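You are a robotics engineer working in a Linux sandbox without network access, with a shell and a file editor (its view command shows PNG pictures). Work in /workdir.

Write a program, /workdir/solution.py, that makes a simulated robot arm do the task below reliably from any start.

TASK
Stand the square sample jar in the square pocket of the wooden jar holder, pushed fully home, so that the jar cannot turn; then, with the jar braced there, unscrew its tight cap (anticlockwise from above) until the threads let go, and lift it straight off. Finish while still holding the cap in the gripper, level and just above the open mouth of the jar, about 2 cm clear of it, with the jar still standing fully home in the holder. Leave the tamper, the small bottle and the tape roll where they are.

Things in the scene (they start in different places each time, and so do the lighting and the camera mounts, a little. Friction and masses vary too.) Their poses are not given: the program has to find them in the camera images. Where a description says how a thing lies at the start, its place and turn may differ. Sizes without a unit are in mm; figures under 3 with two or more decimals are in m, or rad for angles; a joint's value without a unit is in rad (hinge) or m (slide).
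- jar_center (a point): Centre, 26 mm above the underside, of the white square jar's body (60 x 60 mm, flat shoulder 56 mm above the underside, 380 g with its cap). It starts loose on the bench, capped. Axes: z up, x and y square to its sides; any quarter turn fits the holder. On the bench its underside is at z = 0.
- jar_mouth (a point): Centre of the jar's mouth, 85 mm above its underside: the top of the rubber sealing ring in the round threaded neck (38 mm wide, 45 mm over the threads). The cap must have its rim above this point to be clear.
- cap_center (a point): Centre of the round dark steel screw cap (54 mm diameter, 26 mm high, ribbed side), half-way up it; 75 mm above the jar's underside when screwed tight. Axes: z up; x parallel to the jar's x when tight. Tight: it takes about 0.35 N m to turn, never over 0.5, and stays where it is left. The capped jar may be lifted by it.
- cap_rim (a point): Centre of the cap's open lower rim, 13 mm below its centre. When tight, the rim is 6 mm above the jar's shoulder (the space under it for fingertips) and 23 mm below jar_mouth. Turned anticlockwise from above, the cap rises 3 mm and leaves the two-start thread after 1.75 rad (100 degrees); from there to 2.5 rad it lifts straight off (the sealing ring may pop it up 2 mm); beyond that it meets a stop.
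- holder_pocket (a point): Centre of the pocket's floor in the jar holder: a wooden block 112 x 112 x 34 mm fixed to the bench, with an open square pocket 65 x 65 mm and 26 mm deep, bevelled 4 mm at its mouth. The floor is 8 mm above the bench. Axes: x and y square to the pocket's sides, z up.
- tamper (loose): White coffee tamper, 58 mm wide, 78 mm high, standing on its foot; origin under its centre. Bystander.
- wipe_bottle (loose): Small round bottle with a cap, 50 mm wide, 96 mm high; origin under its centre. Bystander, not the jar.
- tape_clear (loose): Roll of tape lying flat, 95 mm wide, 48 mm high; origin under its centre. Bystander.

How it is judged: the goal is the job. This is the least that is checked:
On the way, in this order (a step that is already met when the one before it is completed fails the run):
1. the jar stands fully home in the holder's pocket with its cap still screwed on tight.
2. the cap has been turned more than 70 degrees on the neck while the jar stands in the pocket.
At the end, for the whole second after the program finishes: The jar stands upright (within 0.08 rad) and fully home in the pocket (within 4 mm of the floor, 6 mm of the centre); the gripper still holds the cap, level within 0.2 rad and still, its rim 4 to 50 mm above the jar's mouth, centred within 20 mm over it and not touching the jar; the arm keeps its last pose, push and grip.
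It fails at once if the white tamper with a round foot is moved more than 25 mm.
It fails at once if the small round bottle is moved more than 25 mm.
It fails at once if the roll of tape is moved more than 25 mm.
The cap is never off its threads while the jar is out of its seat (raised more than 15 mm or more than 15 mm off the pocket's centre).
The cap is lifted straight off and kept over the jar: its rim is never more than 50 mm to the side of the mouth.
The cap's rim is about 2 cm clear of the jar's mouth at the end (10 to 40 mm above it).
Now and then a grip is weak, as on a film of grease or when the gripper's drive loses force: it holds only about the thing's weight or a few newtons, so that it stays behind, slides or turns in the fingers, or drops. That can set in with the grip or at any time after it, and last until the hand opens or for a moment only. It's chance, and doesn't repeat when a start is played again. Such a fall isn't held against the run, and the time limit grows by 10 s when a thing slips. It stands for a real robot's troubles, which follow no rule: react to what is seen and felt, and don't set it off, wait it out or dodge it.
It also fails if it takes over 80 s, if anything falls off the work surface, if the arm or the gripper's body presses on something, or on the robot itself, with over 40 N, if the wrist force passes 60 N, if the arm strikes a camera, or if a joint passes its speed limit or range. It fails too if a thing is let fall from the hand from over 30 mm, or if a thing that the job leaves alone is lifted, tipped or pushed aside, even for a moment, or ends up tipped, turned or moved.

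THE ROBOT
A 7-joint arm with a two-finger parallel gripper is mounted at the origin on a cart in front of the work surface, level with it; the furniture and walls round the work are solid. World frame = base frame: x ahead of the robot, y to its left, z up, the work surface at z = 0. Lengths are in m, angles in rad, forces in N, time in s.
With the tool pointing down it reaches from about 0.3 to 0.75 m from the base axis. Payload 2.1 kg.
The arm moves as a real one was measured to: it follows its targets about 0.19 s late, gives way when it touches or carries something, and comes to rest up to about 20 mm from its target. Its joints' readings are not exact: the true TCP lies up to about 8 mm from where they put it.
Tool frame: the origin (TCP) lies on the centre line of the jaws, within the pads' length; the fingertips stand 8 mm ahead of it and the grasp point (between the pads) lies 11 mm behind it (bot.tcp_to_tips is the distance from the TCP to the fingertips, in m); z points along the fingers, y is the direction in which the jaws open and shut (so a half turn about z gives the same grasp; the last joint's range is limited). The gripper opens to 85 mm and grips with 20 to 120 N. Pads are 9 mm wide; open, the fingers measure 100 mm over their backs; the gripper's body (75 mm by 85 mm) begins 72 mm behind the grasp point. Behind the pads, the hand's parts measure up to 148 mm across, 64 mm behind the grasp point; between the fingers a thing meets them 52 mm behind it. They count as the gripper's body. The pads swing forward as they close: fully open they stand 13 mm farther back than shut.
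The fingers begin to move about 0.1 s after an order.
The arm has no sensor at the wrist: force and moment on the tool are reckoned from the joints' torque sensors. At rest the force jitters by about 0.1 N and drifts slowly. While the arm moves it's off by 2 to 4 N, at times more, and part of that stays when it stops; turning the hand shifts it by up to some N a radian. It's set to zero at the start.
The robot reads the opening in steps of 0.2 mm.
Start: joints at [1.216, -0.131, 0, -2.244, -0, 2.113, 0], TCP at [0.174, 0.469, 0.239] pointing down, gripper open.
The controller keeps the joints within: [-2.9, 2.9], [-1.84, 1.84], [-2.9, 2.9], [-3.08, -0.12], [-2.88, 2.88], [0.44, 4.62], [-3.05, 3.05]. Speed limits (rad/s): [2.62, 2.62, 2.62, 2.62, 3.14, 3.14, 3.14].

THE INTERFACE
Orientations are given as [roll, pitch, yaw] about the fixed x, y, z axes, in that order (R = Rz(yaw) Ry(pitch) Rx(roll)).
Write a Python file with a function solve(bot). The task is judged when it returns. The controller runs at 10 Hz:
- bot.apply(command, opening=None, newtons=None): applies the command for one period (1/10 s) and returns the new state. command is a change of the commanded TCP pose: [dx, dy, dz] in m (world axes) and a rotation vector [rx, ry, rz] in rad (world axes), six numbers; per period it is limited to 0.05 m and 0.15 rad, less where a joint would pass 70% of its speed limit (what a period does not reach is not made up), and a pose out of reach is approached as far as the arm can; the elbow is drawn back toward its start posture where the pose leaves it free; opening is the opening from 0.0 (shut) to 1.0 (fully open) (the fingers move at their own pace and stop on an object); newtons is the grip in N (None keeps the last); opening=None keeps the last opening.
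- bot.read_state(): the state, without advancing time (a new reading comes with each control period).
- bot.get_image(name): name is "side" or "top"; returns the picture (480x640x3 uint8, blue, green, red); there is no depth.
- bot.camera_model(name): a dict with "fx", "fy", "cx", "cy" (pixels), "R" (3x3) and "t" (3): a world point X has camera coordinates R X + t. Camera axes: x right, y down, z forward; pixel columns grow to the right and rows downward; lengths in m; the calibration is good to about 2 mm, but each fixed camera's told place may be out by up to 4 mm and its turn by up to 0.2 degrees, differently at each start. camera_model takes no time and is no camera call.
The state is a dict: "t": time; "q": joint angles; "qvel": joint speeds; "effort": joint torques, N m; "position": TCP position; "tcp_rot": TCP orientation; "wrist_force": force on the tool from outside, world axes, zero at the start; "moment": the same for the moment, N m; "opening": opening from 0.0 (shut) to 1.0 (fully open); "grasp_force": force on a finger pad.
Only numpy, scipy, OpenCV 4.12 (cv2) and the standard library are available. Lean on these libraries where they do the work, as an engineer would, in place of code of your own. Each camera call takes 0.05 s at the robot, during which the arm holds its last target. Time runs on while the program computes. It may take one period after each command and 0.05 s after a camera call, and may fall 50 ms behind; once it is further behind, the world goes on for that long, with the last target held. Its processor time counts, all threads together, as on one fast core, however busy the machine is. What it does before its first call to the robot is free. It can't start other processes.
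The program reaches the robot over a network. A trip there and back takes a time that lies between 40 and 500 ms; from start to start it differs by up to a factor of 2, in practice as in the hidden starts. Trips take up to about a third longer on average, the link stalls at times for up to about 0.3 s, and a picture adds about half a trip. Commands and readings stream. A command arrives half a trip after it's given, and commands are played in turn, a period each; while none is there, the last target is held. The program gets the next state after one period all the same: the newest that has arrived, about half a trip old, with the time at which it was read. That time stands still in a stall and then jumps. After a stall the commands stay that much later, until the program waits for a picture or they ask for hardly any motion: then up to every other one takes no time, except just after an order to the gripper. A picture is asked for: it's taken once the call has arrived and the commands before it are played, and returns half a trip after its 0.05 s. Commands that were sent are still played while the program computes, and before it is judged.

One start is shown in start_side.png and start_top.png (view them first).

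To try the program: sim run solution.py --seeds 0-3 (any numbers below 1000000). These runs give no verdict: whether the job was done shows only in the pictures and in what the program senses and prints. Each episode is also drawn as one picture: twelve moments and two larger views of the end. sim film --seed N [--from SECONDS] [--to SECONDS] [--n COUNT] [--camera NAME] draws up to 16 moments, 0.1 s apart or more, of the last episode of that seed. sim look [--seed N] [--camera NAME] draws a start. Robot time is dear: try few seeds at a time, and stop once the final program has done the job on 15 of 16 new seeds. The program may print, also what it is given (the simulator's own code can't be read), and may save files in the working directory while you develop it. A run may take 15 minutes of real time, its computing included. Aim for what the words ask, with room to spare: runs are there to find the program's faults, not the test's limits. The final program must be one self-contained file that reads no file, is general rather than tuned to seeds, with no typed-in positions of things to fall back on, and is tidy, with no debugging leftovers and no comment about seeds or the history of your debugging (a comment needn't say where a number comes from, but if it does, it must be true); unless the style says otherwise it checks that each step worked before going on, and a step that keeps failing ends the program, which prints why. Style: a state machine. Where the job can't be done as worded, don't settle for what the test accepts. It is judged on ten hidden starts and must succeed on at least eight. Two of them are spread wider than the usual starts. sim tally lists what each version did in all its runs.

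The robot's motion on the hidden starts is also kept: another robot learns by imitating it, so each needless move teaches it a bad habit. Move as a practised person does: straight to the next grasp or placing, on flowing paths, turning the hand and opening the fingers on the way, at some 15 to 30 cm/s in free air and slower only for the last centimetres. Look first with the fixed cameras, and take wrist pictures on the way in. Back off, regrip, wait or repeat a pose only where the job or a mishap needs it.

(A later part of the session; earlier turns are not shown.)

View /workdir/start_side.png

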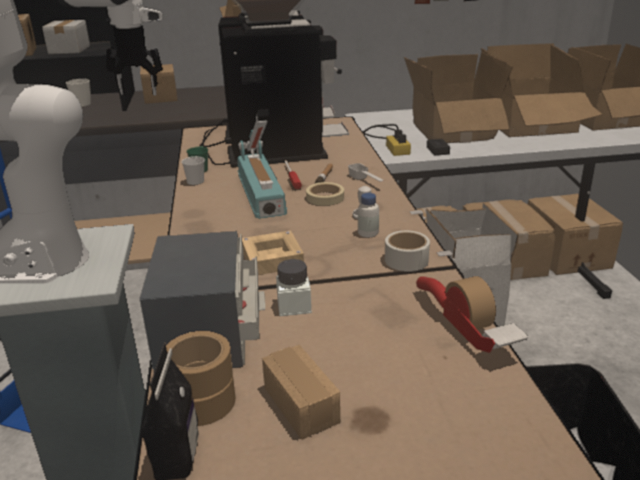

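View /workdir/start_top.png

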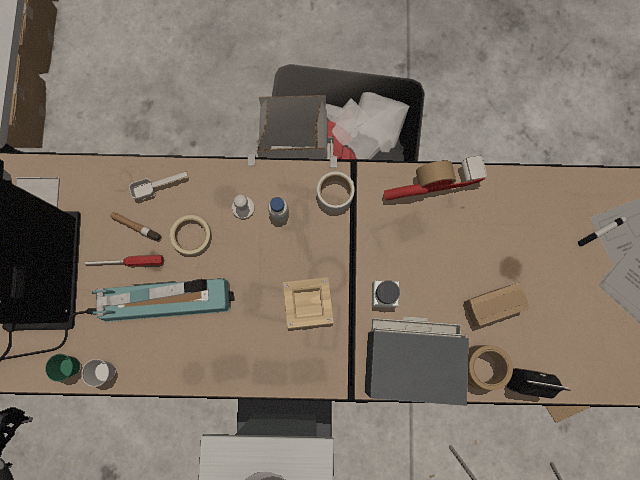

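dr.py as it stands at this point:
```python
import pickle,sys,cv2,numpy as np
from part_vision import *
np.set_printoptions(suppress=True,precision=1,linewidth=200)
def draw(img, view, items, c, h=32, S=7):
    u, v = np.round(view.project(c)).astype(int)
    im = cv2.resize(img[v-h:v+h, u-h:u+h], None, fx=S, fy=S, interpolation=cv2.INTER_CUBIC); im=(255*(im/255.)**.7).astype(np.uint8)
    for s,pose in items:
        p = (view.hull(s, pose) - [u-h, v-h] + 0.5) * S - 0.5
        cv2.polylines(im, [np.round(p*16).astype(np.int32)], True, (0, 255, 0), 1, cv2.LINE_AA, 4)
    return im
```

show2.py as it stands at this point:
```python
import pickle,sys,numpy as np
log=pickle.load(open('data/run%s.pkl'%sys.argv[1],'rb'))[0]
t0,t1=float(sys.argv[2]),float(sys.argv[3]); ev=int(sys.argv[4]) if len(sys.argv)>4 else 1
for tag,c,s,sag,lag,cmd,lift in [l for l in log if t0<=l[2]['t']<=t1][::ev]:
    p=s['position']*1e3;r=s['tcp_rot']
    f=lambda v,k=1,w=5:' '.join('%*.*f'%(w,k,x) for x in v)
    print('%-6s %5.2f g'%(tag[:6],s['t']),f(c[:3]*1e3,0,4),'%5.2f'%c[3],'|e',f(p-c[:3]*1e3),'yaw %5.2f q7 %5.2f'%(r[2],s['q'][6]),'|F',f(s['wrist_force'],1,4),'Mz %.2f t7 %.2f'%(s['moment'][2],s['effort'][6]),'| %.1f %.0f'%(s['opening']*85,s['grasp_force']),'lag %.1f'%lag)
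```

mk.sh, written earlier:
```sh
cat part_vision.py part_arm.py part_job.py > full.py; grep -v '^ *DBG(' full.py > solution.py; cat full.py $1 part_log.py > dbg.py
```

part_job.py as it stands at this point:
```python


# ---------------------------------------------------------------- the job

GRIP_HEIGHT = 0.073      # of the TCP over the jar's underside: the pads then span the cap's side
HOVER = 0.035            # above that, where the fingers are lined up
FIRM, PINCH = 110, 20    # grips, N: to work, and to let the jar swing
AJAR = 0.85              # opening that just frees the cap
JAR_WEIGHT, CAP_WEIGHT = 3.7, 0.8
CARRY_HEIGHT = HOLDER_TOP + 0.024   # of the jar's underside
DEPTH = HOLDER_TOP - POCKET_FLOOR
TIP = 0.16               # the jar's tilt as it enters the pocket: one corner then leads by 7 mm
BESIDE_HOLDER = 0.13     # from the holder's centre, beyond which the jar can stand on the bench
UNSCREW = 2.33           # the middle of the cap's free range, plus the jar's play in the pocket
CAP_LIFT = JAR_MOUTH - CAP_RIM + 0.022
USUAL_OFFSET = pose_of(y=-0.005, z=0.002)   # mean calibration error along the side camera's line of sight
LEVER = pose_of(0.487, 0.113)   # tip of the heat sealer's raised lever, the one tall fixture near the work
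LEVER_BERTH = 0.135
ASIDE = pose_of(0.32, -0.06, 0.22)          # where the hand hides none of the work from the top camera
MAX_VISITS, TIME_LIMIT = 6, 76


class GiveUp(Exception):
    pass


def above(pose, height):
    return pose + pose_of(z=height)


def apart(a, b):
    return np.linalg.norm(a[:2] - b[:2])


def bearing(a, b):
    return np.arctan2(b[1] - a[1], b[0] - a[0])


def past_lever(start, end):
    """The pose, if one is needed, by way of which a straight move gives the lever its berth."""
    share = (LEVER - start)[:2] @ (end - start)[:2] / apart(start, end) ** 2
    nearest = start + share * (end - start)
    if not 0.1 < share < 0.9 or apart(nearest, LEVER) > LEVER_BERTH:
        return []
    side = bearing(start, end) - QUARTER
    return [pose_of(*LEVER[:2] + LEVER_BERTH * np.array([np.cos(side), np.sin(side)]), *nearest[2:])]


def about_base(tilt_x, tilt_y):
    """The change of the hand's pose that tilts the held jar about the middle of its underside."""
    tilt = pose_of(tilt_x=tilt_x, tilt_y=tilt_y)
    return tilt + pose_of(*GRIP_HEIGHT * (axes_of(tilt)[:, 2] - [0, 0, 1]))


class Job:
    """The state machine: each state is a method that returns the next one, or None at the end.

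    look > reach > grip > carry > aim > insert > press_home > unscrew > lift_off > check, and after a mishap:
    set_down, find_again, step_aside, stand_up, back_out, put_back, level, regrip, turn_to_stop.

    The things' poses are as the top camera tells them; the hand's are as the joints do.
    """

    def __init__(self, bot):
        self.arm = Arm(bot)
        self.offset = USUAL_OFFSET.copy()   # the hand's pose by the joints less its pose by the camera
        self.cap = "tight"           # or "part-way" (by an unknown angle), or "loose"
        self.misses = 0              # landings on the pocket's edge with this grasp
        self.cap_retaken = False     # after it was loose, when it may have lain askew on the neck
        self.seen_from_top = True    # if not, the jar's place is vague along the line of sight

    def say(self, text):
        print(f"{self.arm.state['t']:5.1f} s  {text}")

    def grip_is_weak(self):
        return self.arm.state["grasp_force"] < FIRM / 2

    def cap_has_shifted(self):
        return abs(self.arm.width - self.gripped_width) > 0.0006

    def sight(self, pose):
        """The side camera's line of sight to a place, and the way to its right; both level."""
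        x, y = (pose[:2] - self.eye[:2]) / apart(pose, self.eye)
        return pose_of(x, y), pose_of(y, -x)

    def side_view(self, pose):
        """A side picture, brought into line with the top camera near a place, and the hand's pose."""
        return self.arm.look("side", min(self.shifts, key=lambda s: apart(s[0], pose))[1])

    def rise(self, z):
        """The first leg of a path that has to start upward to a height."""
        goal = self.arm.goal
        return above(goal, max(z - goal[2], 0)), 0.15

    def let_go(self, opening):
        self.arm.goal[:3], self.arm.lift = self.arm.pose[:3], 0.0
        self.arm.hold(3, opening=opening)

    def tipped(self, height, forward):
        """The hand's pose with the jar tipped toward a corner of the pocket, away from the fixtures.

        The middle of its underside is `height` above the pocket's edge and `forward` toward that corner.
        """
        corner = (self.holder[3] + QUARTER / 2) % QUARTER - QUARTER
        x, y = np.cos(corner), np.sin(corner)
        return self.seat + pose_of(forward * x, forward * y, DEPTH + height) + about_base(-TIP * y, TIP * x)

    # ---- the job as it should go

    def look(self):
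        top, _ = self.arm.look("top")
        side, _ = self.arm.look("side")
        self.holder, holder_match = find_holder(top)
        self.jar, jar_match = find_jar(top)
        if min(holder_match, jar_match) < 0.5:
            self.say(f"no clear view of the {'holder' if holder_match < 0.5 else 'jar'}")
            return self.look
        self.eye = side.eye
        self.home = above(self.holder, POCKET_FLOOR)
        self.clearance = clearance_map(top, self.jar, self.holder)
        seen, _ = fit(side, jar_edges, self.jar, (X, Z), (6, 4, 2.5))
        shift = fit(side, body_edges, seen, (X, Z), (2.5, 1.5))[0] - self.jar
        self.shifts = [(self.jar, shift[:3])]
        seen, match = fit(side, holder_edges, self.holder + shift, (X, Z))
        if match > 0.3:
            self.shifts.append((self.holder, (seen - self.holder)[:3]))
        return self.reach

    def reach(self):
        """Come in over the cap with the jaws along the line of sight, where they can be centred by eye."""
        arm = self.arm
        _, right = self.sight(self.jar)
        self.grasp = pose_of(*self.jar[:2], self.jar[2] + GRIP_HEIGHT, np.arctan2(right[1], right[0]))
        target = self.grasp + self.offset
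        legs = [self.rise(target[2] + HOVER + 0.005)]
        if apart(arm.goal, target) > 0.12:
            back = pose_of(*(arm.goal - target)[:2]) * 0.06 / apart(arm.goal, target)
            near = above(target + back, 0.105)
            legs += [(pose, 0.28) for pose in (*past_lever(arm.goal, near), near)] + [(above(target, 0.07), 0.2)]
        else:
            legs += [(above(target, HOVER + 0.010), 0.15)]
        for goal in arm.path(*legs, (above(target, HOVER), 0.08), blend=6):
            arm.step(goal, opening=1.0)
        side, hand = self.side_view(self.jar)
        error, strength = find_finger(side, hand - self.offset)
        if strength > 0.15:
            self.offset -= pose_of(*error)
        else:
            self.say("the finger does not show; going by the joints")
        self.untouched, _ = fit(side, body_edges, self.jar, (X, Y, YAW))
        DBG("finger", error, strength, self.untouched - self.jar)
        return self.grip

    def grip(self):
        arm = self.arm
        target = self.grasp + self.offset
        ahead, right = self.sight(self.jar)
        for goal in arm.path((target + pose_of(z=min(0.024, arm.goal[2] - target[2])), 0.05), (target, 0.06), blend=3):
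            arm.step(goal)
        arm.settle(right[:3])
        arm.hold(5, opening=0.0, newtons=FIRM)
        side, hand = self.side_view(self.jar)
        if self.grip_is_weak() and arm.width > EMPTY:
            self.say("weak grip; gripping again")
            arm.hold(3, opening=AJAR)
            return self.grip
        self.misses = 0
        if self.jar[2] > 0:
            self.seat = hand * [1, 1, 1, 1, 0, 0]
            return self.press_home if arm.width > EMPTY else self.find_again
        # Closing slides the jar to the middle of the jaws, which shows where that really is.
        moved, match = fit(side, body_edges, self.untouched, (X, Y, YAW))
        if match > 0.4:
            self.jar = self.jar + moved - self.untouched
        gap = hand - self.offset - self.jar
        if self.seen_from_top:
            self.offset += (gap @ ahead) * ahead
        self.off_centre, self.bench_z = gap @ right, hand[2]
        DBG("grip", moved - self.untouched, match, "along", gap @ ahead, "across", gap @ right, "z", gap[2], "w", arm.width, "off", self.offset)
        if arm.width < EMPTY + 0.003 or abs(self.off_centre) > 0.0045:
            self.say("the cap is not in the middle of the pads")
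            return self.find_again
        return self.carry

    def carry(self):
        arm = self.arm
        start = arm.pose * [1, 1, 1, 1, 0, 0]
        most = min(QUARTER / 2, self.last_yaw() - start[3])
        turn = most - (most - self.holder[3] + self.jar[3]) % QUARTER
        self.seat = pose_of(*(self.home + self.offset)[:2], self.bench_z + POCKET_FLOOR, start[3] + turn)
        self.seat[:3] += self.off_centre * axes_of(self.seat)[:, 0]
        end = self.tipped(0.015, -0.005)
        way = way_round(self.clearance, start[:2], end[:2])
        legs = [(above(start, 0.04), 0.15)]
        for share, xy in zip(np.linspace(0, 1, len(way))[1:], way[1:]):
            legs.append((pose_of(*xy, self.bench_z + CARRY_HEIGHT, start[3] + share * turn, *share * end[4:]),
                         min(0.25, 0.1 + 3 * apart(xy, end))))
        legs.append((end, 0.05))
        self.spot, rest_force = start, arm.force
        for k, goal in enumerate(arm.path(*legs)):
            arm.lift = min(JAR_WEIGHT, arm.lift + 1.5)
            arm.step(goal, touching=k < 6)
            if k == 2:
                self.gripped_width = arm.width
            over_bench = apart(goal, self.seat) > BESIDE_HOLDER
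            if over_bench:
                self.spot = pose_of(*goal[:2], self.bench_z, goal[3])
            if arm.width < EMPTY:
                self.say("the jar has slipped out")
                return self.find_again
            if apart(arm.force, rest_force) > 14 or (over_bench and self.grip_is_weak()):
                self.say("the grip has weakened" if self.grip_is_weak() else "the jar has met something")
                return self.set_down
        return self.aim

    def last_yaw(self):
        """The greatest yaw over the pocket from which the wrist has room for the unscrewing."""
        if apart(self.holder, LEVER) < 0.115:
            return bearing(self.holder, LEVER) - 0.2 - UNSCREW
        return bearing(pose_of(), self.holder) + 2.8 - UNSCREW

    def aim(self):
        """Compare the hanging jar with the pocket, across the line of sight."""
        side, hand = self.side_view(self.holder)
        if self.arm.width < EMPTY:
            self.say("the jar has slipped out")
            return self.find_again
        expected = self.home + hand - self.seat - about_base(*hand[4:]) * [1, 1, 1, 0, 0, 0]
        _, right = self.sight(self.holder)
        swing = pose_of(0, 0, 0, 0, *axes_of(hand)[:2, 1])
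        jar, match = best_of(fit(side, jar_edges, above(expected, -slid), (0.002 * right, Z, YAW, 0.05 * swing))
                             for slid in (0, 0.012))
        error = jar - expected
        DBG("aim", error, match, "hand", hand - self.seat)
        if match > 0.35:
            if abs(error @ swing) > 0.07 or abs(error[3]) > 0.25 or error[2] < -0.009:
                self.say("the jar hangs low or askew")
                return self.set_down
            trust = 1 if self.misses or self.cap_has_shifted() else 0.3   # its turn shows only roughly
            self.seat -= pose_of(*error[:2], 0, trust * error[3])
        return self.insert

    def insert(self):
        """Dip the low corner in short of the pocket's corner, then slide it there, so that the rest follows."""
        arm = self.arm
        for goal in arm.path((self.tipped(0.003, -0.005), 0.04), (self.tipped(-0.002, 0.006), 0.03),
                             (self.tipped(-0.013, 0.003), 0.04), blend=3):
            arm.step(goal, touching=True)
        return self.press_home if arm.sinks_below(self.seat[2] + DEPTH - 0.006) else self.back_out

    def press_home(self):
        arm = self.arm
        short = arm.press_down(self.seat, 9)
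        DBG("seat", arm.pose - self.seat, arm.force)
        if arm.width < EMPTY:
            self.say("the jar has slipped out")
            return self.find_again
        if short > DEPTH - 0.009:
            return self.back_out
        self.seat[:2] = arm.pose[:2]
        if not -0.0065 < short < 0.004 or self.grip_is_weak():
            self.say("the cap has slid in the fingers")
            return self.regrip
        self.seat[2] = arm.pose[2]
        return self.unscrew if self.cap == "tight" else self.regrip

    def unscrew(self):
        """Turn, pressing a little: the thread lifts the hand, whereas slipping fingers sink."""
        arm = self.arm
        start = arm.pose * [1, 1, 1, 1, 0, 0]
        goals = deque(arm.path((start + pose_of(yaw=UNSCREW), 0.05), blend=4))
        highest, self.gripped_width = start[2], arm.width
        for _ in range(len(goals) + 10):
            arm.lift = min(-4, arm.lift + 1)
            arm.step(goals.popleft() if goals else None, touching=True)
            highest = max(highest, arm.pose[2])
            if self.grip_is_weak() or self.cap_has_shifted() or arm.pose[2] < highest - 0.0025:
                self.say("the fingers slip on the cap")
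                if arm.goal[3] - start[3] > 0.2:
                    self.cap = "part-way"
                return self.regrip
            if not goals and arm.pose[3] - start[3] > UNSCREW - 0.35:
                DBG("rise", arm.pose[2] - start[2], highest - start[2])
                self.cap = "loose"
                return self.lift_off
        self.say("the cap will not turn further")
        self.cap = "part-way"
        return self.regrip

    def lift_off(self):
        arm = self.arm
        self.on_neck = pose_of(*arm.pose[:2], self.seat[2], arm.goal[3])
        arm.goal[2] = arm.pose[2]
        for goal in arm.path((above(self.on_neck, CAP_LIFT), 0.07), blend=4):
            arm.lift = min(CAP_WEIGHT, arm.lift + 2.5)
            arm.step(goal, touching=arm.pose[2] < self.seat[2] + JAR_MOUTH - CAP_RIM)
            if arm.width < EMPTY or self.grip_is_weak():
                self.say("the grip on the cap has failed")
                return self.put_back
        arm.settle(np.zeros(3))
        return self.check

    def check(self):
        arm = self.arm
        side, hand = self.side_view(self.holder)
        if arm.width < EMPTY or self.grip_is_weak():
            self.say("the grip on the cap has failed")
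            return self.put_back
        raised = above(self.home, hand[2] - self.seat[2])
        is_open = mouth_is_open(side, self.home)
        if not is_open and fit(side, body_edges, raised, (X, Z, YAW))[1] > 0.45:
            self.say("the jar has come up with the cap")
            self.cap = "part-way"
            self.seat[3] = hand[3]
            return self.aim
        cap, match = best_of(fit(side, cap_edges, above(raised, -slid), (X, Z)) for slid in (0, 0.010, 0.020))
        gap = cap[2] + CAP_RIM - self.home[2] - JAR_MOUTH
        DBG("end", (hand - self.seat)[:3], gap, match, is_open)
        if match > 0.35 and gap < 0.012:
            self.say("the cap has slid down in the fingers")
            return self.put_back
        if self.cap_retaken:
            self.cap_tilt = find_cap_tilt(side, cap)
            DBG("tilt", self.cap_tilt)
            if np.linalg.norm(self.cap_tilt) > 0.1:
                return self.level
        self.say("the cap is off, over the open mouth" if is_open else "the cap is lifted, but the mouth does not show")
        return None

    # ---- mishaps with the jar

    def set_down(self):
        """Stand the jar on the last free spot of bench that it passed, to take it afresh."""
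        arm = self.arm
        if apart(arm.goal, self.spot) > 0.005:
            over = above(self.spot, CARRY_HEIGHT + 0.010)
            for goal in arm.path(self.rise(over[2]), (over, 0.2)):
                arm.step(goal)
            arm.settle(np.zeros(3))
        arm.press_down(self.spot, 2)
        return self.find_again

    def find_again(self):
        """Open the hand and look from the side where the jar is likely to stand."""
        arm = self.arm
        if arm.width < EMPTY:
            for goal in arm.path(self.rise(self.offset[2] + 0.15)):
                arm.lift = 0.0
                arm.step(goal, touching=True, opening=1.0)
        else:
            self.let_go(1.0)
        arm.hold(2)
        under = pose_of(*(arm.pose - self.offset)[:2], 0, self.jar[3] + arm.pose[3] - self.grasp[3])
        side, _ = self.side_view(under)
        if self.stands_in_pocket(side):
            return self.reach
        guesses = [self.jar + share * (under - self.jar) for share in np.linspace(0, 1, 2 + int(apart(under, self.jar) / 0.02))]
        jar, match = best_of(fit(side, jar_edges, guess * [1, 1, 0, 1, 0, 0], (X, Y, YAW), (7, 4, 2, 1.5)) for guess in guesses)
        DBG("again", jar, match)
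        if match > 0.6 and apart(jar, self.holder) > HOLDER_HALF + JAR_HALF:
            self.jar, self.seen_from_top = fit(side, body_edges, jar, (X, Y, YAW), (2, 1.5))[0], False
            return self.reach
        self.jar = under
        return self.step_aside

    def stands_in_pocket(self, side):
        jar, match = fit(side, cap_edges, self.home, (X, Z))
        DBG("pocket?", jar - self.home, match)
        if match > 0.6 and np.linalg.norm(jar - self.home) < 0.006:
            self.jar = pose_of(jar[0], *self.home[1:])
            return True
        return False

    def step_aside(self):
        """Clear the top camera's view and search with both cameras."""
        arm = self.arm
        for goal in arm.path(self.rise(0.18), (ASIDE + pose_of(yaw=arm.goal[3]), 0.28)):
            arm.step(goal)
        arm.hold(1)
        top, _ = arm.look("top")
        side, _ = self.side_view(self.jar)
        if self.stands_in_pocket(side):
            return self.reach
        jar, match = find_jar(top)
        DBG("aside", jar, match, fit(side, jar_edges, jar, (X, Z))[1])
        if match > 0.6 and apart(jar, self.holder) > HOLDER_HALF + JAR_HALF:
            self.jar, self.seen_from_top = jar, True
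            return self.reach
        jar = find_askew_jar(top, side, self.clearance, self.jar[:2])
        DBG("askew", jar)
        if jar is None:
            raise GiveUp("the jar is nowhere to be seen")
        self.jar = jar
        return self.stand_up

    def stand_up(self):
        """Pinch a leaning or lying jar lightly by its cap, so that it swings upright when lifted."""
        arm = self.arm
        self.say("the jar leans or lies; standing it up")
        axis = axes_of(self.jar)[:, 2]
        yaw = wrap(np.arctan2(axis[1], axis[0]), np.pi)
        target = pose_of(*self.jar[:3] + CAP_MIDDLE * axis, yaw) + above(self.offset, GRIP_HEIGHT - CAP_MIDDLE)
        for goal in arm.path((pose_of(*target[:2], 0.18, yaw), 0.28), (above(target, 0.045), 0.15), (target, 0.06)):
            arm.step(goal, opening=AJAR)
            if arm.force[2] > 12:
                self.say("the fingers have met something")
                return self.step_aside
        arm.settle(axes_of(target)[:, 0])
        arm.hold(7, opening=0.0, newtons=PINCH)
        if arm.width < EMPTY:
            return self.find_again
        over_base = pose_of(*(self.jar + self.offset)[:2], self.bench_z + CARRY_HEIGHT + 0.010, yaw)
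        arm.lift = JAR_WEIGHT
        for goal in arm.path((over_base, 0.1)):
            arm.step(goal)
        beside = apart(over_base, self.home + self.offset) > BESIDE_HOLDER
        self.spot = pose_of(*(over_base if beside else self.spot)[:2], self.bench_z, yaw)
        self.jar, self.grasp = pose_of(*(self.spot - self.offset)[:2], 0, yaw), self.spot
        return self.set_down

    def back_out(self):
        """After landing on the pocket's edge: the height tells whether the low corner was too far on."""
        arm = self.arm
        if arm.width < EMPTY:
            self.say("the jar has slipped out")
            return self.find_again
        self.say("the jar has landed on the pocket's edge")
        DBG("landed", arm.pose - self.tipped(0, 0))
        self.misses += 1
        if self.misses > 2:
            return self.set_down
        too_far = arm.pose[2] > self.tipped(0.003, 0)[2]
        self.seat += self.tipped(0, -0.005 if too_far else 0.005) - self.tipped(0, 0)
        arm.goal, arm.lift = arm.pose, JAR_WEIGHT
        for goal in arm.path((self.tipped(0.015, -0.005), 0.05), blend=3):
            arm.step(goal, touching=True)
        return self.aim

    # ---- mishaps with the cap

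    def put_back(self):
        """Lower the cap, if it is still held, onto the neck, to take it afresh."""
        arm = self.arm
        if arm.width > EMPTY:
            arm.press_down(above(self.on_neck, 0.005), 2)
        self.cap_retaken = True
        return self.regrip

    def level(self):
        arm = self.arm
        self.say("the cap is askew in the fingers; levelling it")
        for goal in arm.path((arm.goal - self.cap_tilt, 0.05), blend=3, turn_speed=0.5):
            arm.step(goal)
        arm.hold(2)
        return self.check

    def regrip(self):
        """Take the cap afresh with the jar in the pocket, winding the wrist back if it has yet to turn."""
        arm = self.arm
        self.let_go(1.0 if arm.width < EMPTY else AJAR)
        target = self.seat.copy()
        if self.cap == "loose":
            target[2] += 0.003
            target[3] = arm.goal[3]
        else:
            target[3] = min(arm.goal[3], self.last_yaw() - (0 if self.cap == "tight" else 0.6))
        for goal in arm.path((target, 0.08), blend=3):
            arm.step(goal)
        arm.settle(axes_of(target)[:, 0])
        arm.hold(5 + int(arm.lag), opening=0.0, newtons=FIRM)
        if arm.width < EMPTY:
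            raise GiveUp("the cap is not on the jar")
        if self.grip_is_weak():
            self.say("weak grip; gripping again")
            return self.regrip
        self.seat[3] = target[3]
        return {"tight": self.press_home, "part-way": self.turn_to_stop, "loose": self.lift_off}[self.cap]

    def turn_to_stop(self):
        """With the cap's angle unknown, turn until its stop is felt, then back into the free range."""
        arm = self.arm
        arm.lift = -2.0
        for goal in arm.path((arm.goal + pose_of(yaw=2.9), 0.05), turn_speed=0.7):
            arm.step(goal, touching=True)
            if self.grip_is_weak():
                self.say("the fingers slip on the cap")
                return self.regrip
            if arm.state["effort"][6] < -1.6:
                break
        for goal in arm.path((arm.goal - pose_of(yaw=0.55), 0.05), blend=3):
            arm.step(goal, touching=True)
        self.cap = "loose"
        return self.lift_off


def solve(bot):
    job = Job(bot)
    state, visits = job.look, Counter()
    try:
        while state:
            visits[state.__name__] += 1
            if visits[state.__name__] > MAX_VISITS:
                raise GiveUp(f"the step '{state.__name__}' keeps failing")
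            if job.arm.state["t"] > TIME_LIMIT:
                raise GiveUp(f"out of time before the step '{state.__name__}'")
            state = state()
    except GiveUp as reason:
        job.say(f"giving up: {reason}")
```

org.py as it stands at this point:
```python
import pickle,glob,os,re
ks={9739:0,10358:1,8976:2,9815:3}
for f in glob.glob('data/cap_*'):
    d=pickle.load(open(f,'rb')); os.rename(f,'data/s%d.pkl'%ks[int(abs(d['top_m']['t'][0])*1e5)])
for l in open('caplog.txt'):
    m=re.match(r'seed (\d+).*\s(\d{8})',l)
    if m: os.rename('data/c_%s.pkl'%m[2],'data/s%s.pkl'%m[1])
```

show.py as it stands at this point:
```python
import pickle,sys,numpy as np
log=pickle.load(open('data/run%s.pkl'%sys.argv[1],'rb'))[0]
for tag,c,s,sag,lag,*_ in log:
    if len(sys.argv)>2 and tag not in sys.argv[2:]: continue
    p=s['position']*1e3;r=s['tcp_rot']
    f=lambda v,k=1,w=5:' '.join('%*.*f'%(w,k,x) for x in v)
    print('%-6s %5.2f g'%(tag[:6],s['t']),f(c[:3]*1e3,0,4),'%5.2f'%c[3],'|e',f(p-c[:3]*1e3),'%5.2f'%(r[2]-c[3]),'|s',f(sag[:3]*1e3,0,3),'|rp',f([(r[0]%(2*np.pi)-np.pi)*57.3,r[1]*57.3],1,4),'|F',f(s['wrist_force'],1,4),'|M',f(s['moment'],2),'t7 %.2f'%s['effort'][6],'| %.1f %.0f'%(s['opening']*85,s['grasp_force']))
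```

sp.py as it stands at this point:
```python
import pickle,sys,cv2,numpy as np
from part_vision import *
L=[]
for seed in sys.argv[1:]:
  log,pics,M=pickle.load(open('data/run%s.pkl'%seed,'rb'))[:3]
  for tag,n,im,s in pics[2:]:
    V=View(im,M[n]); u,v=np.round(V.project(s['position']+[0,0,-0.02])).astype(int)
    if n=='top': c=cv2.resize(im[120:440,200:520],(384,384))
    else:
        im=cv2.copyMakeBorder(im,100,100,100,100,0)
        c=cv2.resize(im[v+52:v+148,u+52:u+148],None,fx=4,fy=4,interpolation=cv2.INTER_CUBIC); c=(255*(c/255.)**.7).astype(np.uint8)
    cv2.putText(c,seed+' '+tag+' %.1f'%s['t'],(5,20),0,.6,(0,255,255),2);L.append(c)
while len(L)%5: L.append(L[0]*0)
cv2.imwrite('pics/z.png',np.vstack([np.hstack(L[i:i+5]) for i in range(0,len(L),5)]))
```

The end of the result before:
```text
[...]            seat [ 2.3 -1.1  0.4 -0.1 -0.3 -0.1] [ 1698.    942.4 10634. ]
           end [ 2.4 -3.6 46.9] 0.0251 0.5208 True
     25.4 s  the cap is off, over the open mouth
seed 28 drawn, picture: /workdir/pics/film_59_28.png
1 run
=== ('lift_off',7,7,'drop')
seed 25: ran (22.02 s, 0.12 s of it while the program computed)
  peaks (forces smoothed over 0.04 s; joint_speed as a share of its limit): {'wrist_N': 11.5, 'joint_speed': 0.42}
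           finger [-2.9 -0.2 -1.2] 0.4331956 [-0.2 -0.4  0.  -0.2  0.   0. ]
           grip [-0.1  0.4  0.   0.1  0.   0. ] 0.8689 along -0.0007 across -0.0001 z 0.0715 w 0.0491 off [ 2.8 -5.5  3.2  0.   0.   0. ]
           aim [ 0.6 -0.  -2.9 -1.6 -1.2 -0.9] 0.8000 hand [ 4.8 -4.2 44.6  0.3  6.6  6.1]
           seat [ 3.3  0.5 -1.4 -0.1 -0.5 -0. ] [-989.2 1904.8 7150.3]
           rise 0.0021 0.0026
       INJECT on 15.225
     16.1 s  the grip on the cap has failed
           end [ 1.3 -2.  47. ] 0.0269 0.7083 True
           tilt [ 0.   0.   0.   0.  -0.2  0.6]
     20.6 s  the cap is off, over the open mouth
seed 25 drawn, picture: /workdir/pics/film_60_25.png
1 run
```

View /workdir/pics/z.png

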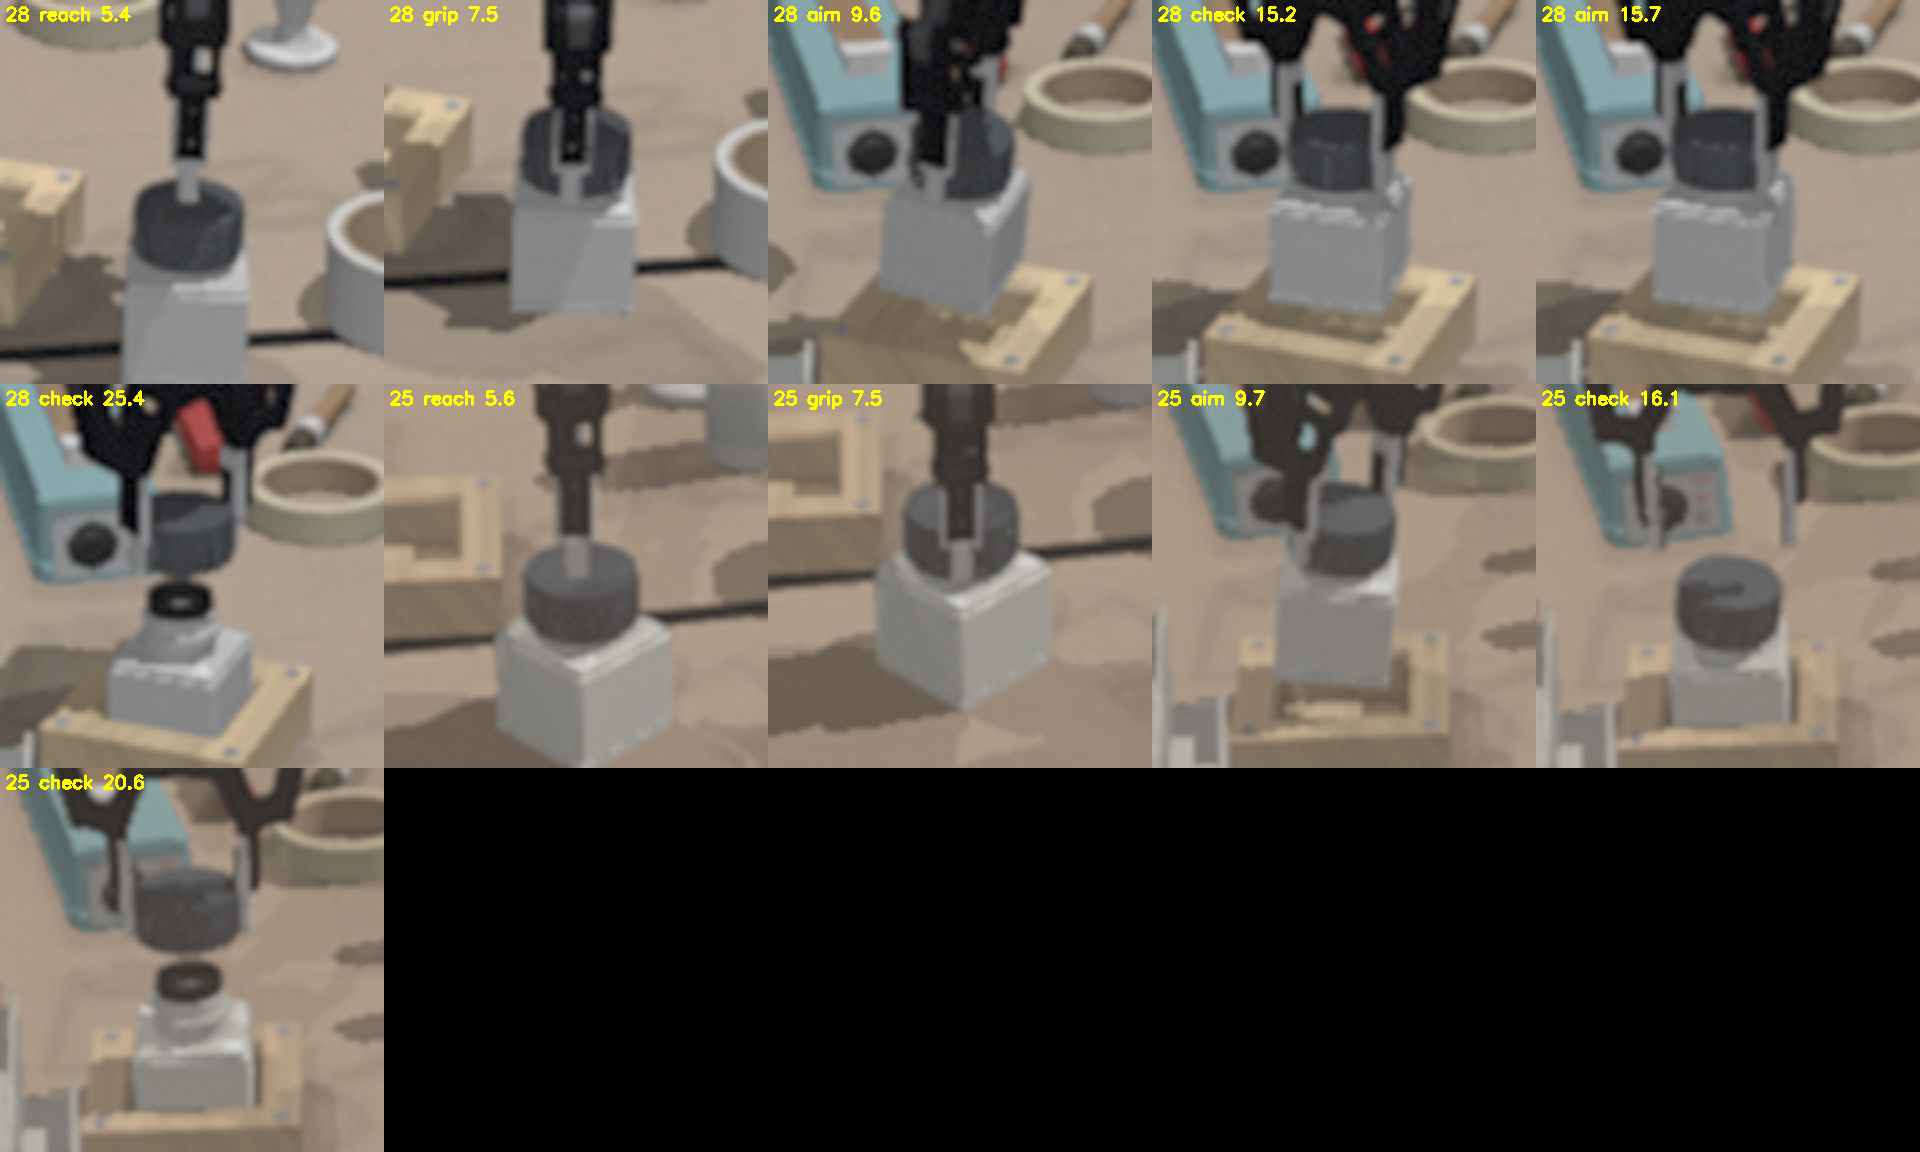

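```bash
cd /workdir && python3 - <<'P'
s=open('part_job.py').read()
a=s.index('        if self.cap_retaken:'); b=s.index('        self.say("the cap is off')
s=s[:a]+'''        self.cap_error = pose_of(cap[0] - self.home[0], 0, gap - GAP)
        if self.cap_retaken:
            self.cap_error += find_cap_tilt(side, cap)
        DBG("cap error", self.cap_error)
        if match > 0.5 and np.any(abs(self.cap_error) > pose_of(0.013, 1, 0.010, 1, 0.09, 0.09)):
            return self.adjust
'''+s[b:]
s=s.replace('''    def level(self):
        arm = self.arm
        self.say("the cap is askew in the fingers; levelling it")
        for goal in arm.path((arm.goal - self.cap_tilt, 0.05)''','''    def adjust(self):
        arm = self.arm
        self.say("the cap sits askew or off its place in the fingers; making up for it")
        for goal in arm.path((arm.goal - self.cap_error, 0.05)''')
s=s.replace("put_back, level, regrip","put_back, adjust, regrip")
s=s.replace("CAP_LIFT = JAR_MOUTH - CAP_RIM + 0.022\n","GAP = 0.022              # between the cap's rim and the mouth at the end\n")
s=s.replace("above(self.on_neck, CAP_LIFT)","above(self.on_neck, JAR_MOUTH - CAP_RIM + GAP)")
s=s.replace("error[2] < -0.009","error[2] < -0.011")
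open('part_job.py','w').write(s)
s=open('part_log.py').read()
s=s.replace("'level',","'adjust',")
open('part_log.py','w').write(s)
P
sh mk.sh; python3 - <<'P'
from dr import *
exec(open('full.py').read())
import os
L=[]
for seed in range(29):
    if os.path.exists('data/s%d.pkl'%seed): d=pickle.load(open('data/s%d.pkl'%seed,'rb')); im,m=d['top'],d['top_m']
    else: log,pics,M=pickle.load(open('data/run%s.pkl'%seed,'rb'))[:3]; im,m=pics[0][2],M['top']
    t=View(im,m); (H,mh),(J,mj)=find_holder(t),find_jar(t); cl=clearance_map(t,J,H)
    w=way_round(cl,J[:2],H[:2]); c=lambda p: sample(cl,(np.atleast_2d(p)-REACH_LOW)/CELL)*1e3
    print(seed,'match %.2f %.2f'%(mh,mj),'dist %.0f'%(apart(J,H)*1e3),'jar clear %.0f'%c(J[:2])[0],'fingers',c([J[:2]+[0,.05],J[:2]-[0,.05]]),'path %.0f'%c(w).min(),'bow %.0f'%(np.linalg.norm(w[10]-(J+H)[:2]/2)*1e3),'holder %.0f'%c(H[:2])[0], 'lever %.0f'%(apart(H,LEVER)*1e3))
    if seed>=20 or seed in (4,9,16):
        v=im.copy(); cv2.polylines(v,[t.project(np.c_[w,np.full(21,.05)]).astype(np.int32)],False,(0,255,0),1); L.append(cv2.resize(v[140:400,200:520],None,fx=1.5,fy=1.5))
cv2.imwrite('pics/z.png',np.vstack([np.hstack(L[i:i+4]) for i in range(0,12,4)]))
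P
```

View /workdir/pics/z.png

```text
0 match 1.00 0.78 dist 282 jar clear 93 fingers [ 82.6 105.1] path 93 bow 0 holder 128 lever 146
1 match 0.99 0.89 dist 208 jar clear 123 fingers [115.  142.4] path 120 bow 0 holder 120 lever 128
2 match 1.00 0.89 dist 366 jar clear 48 fingers [43.8 50.8] path 48 bow 9 holder 139 lever 176
3 match 0.93 1.00 dist 227 jar clear 139 fingers [141.1 143.7] path 99 bow 0 holder 128 lever 249
4 match 0.99 1.00 dist 440 jar clear 107 fingers [101.7 103.6] path 93 bow 0 holder 93 lever 123
5 match 0.97 1.00 dist 344 jar clear 72 fingers [66.  80.4] path 72 bow 0 holder 110 lever 223
6 match 0.96 1.00 dist 174 jar clear 113 fingers [ 96.5 143. ] path 87 bow 0 holder 110 lever 255
7 match 0.97 1.00 dist 186 jar clear 145 fingers [147.2 138. ] path 96 bow 0 holder 125 lever 241
8 match 1.00 0.99 dist 316 jar clear 106 fingers [ 78.4 111.7] path 95 bow 0 holder 151 lever 211
9 match 0.94 1.00 dist 167 jar clear 127 fingers [ 95.7 125.5] path 79 bow 0 holder 79 lever 295
10 match 0.97 0.99 dist 135 jar clear 74 fingers [86.  72.1] path 74 bow 0 holder 144 lever 227
11 match 1.00 1.00 dist 305 jar clear 76 fingers [77.6 84.4] path 76 bow 0 holder 132 lever 205
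12 match 1.00 1.00 dist 360 jar clear 81 fingers [71.8 69.6] path 80 bow 0 holder 103 lever 195
13 match 0.94 0.98 dist 202 jar clear 106 fingers [126. 104.] path 93 bow 0 holder 93 lever 177
14 match 0.99 0.98 dist 245 jar clear 108 fingers [118.2 107.3] path 108 bow 0 holder 119 lever 186
15 match 0.98 0.96 dist 157 jar clear 78 fingers [84.1 76.1] path 78 bow 0 holder 111 lever 249
16 match 1.00 1.00 dist 197 jar clear 62 fingers [51.3 80.8] path 62 bow 0 holder 163 lever 219
17 match 0.95 1.00 dist 295 jar clear 118 fingers [116.  127.5] path 97 bow 0 holder 117 lever 225
18 match 0.99 1.00 dist 241 jar clear 94 fingers [ 60.  111.7] path 67 bow 0 holder 134 lever 198
19 match 1.00 0.96 dist 265 jar clear 143 fingers [125.2 142.9] path 130 bow 0 holder 130 lever 142
20 match 0.97 0.99 dist 393 jar clear 99 fingers [ 92.  106.1] path 90 bow 0 holder 118 lever 136
21 match 0.94 1.00 dist 276 jar clear 124 fingers [128.4 130.7] path 103 bow 0 holder 144 lever 195
22 match 0.93 1.00 dist 227 jar clear 93 fingers [ 83.8 110.1] path 86 bow 0 holder 100 lever 179
23 match 1.00 0.89 dist 213 jar clear 78 fingers [ 65.7 106.6] path 65 bow 11 holder 95 lever 199
24 match 0.99 0.93 dist 143 jar clear 133 fingers [135.5 129.1] path 98 bow 0 holder 111 lever 249
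25 match 0.96 1.00 dist 172 jar clear 135 fingers [137.9 130.1] path 101 bow 0 holder 122 lever 252
26 match 1.00 0.95 dist 289 jar clear 101 fingers [106.1 103.7] path 101 bow 0 holder 102 lever 184
27 match 0.88 0.99 dist 180 jar clear 57 fingers [60.2 54. ] path 57 bow 0 holder 92 lever 335
28 match 1.00 0.92 dist 156 jar clear 85 fingers [ 82.7 103.3] path 85 bow 0 holder 167 lever 208
```

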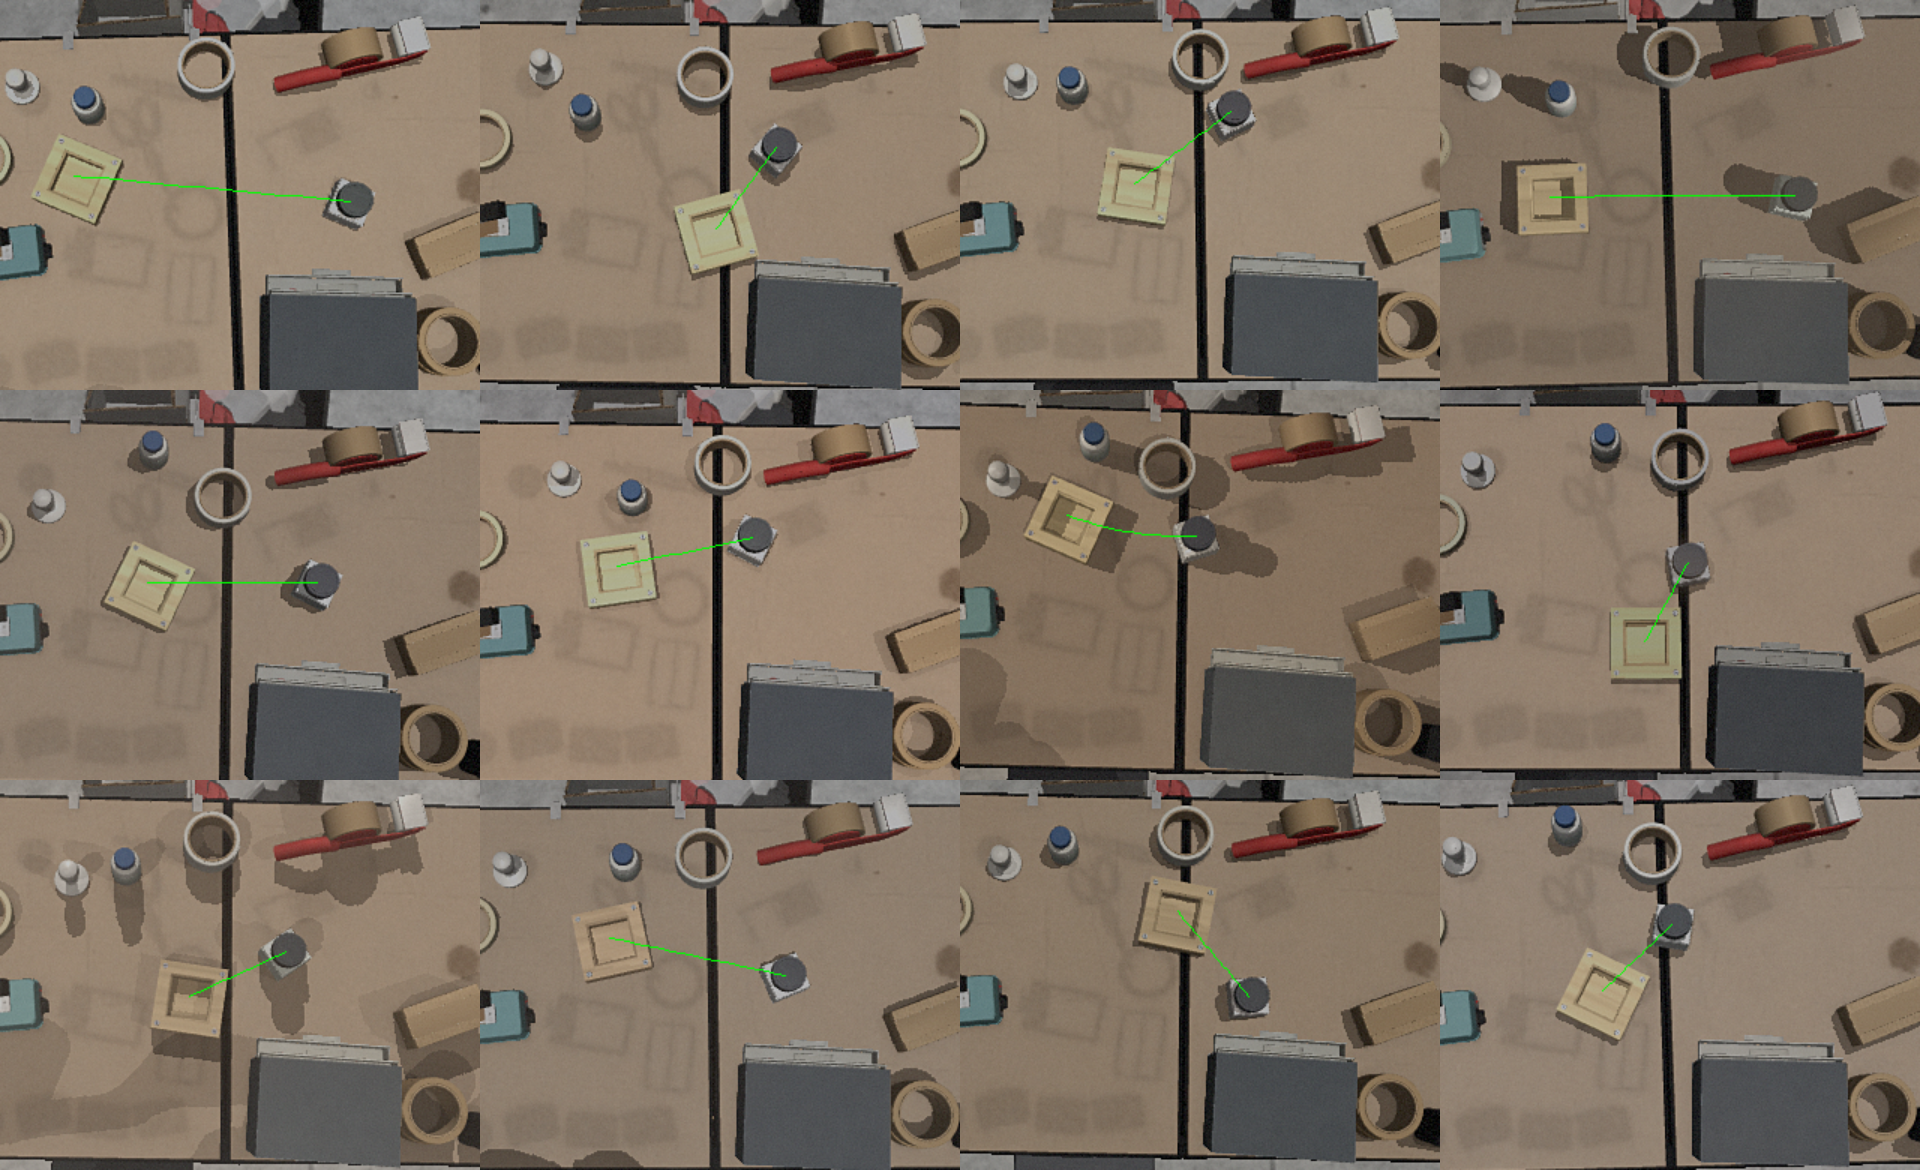

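```bash
cd /workdir && python3 show2.py 24 6.3 9.3 1 | cut -c1-14,95-; echo; python3 show2.py 21 6.0 9.6 1 | cut -c1-14,95-; python3 - <<'P'
import pickle
for seed in list(range(4))+list(range(9,17))+list(range(20,29)):
    pics=pickle.load(open('/workdir/data/run%s.pkl'%seed,'rb'))[1]
    print(seed,[(round(p[3]['opening']*85,1),round(p[3]['grasp_force'])) for p in pics if p[0]=='grip'])
P
```

```text
grip    6.36 gMz 0.08 t7 0.32 | 85.1 0 lag 4.7
grip    6.44 gMz 0.03 t7 0.52 | 85.1 0 lag 4.7
grip    6.54 gMz -0.05 t7 0.35 | 85.1 0 lag 4.7
grip    6.66 gMz -0.08 t7 0.38 | 85.1 0 lag 4.7
grip    6.75 gMz -0.11 t7 0.31 | 82.6 0 lag 4.7
grip    6.86 gMz -0.04 t7 0.40 | 66.7 0 lag 4.7
grip    7.42 gMz -0.08 t7 0.42 | 51.9 29 lag 4.7
grip    7.52 gMz -0.07 t7 0.33 | 51.9 29 lag 4.7
grip    7.61 gMz -0.07 t7 0.33 | 51.9 29 lag 4.7
grip    7.72 gMz -0.03 t7 0.40 | 55.5 0 lag 4.7
grip    7.79 gMz -0.07 t7 0.35 | 66.5 0 lag 4.7
grip    7.90 gMz -0.08 t7 0.37 | 72.3 0 lag 4.7
grip    8.01 gMz -0.06 t7 0.29 | 72.3 0 lag 4.7
grip    8.11 gMz -0.07 t7 0.04 | 72.3 0 lag 4.7
grip    8.19 gMz -0.05 t7 0.15 | 72.3 0 lag 4.7
grip    8.31 gMz -0.09 t7 0.33 | 69.8 0 lag 4.7
grip    8.39 gMz -0.16 t7 0.25 | 57.6 0 lag 4.7
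carry   8.99 gMz -0.06 t7 0.42 | 49.1 115 lag 4.7
carry   9.08 gMz -0.07 t7 0.41 | 49.1 115 lag 4.7
carry   9.19 gMz -0.06 t7 0.37 | 49.1 115 lag 4.7
carry   9.30 gMz -0.09 t7 0.34 | 49.1 115 lag 4.7

grip    6.04 gMz -0.04 t7 0.40 | 85.1 0 lag 3.7
grip    6.14 gMz 0.12 t7 0.56 | 85.1 0 lag 3.7
grip    6.24 gMz 0.35 t7 0.84 | 85.1 0 lag 3.7
grip    6.34 gMz 0.30 t7 0.66 | 85.1 0 lag 3.7
grip    6.45 gMz 0.25 t7 0.63 | 85.1 0 lag 3.7
grip    6.55 gMz 0.22 t7 0.60 | 85.1 0 lag 3.7
grip    6.65 gMz 0.25 t7 0.61 | 81.5 0 lag 3.7
grip    6.73 gMz 0.26 t7 0.68 | 69.1 0 lag 3.7
grip    6.85 gMz 0.22 t7 0.65 | 52.2 50 lag 3.7
carry   7.25 gMz 0.12 t7 0.57 | 50.6 97 lag 3.7
carry   7.35 gMz 0.10 t7 0.48 | 54.2 10 lag 3.7
set_do  7.45 gMz 0.12 t7 0.61 | 54.2 8 lag 3.7
set_do  7.54 gMz 0.18 t7 0.64 | 54.2 8 lag 3.7
set_do  7.64 gMz 0.13 t7 0.59 | 49.6 117 lag 3.7
set_do  7.74 gMz -0.02 t7 0.48 | 49.6 117 lag 3.7
set_do  7.84 gMz -0.29 t7 0.24 | 49.6 117 lag 3.7
set_do  7.94 gMz -0.28 t7 0.13 | 49.6 118 lag 3.7
set_do  8.05 gMz -0.21 t7 0.31 | 49.6 119 lag 3.7
find_a  8.14 gMz -0.18 t7 0.24 | 49.6 118 lag 3.7
find_a  8.24 gMz -0.20 t7 0.23 | 49.6 118 lag 3.7
find_a  8.34 gMz -0.21 t7 0.22 | 51.1 76 lag 3.7
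find_a  8.45 gMz -0.05 t7 0.37 | 66.7 0 lag 3.7
find_a  8.54 gMz -0.06 t7 0.39 | 80.3 0 lag 3.7
reach   8.97 gMz -0.03 t7 0.38 | 85.1 0 lag 3.7
reach   9.07 gMz -0.03 t7 0.39 | 85.1 0 lag 3.7
reach   9.18 gMz -0.07 t7 0.34 | 85.1 0 lag 3.7
reach   9.26 gMz -0.09 t7 0.38 | 85.1 0 lag 3.7
reach   9.38 gMz -0.08 t7 0.41 | 85.1 0 lag 3.7
reach   9.47 gMz 0.04 t7 0.43 | 85.1 0 lag 3.7
reach   9.56 gMz -0.18 t7 0.23 | 85.1 0 lag 3.7
0 [(49.9, 112)]
1 [(49.6, 114)]
2 [(49.8, 114)]
3 [(49.1, 115)]
9 [(49.4, 113)]
10 [(49.6, 115)]
11 [(49.6, 113)]
12 [(49.6, 113)]
13 [(49.1, 115)]
14 [(49.3, 115)]
15 [(48.9, 114)]
16 [(54.2, 8), (54.4, 5), (49.4, 115)]
20 [(48.8, 114), (49.3, 114), (48.4, 114)]
21 [(49.9, 115), (49.4, 112), (49.8, 113)]
22 [(49.6, 111)]
23 [(48.9, 114), (49.4, 115)]
24 [(51.9, 30), (49.1, 115), (50.6, 115)]
25 [(49.1, 116)]
26 [(49.6, 113)]
27 [(49.3, 115)]
28 [(49.1, 114)]
```

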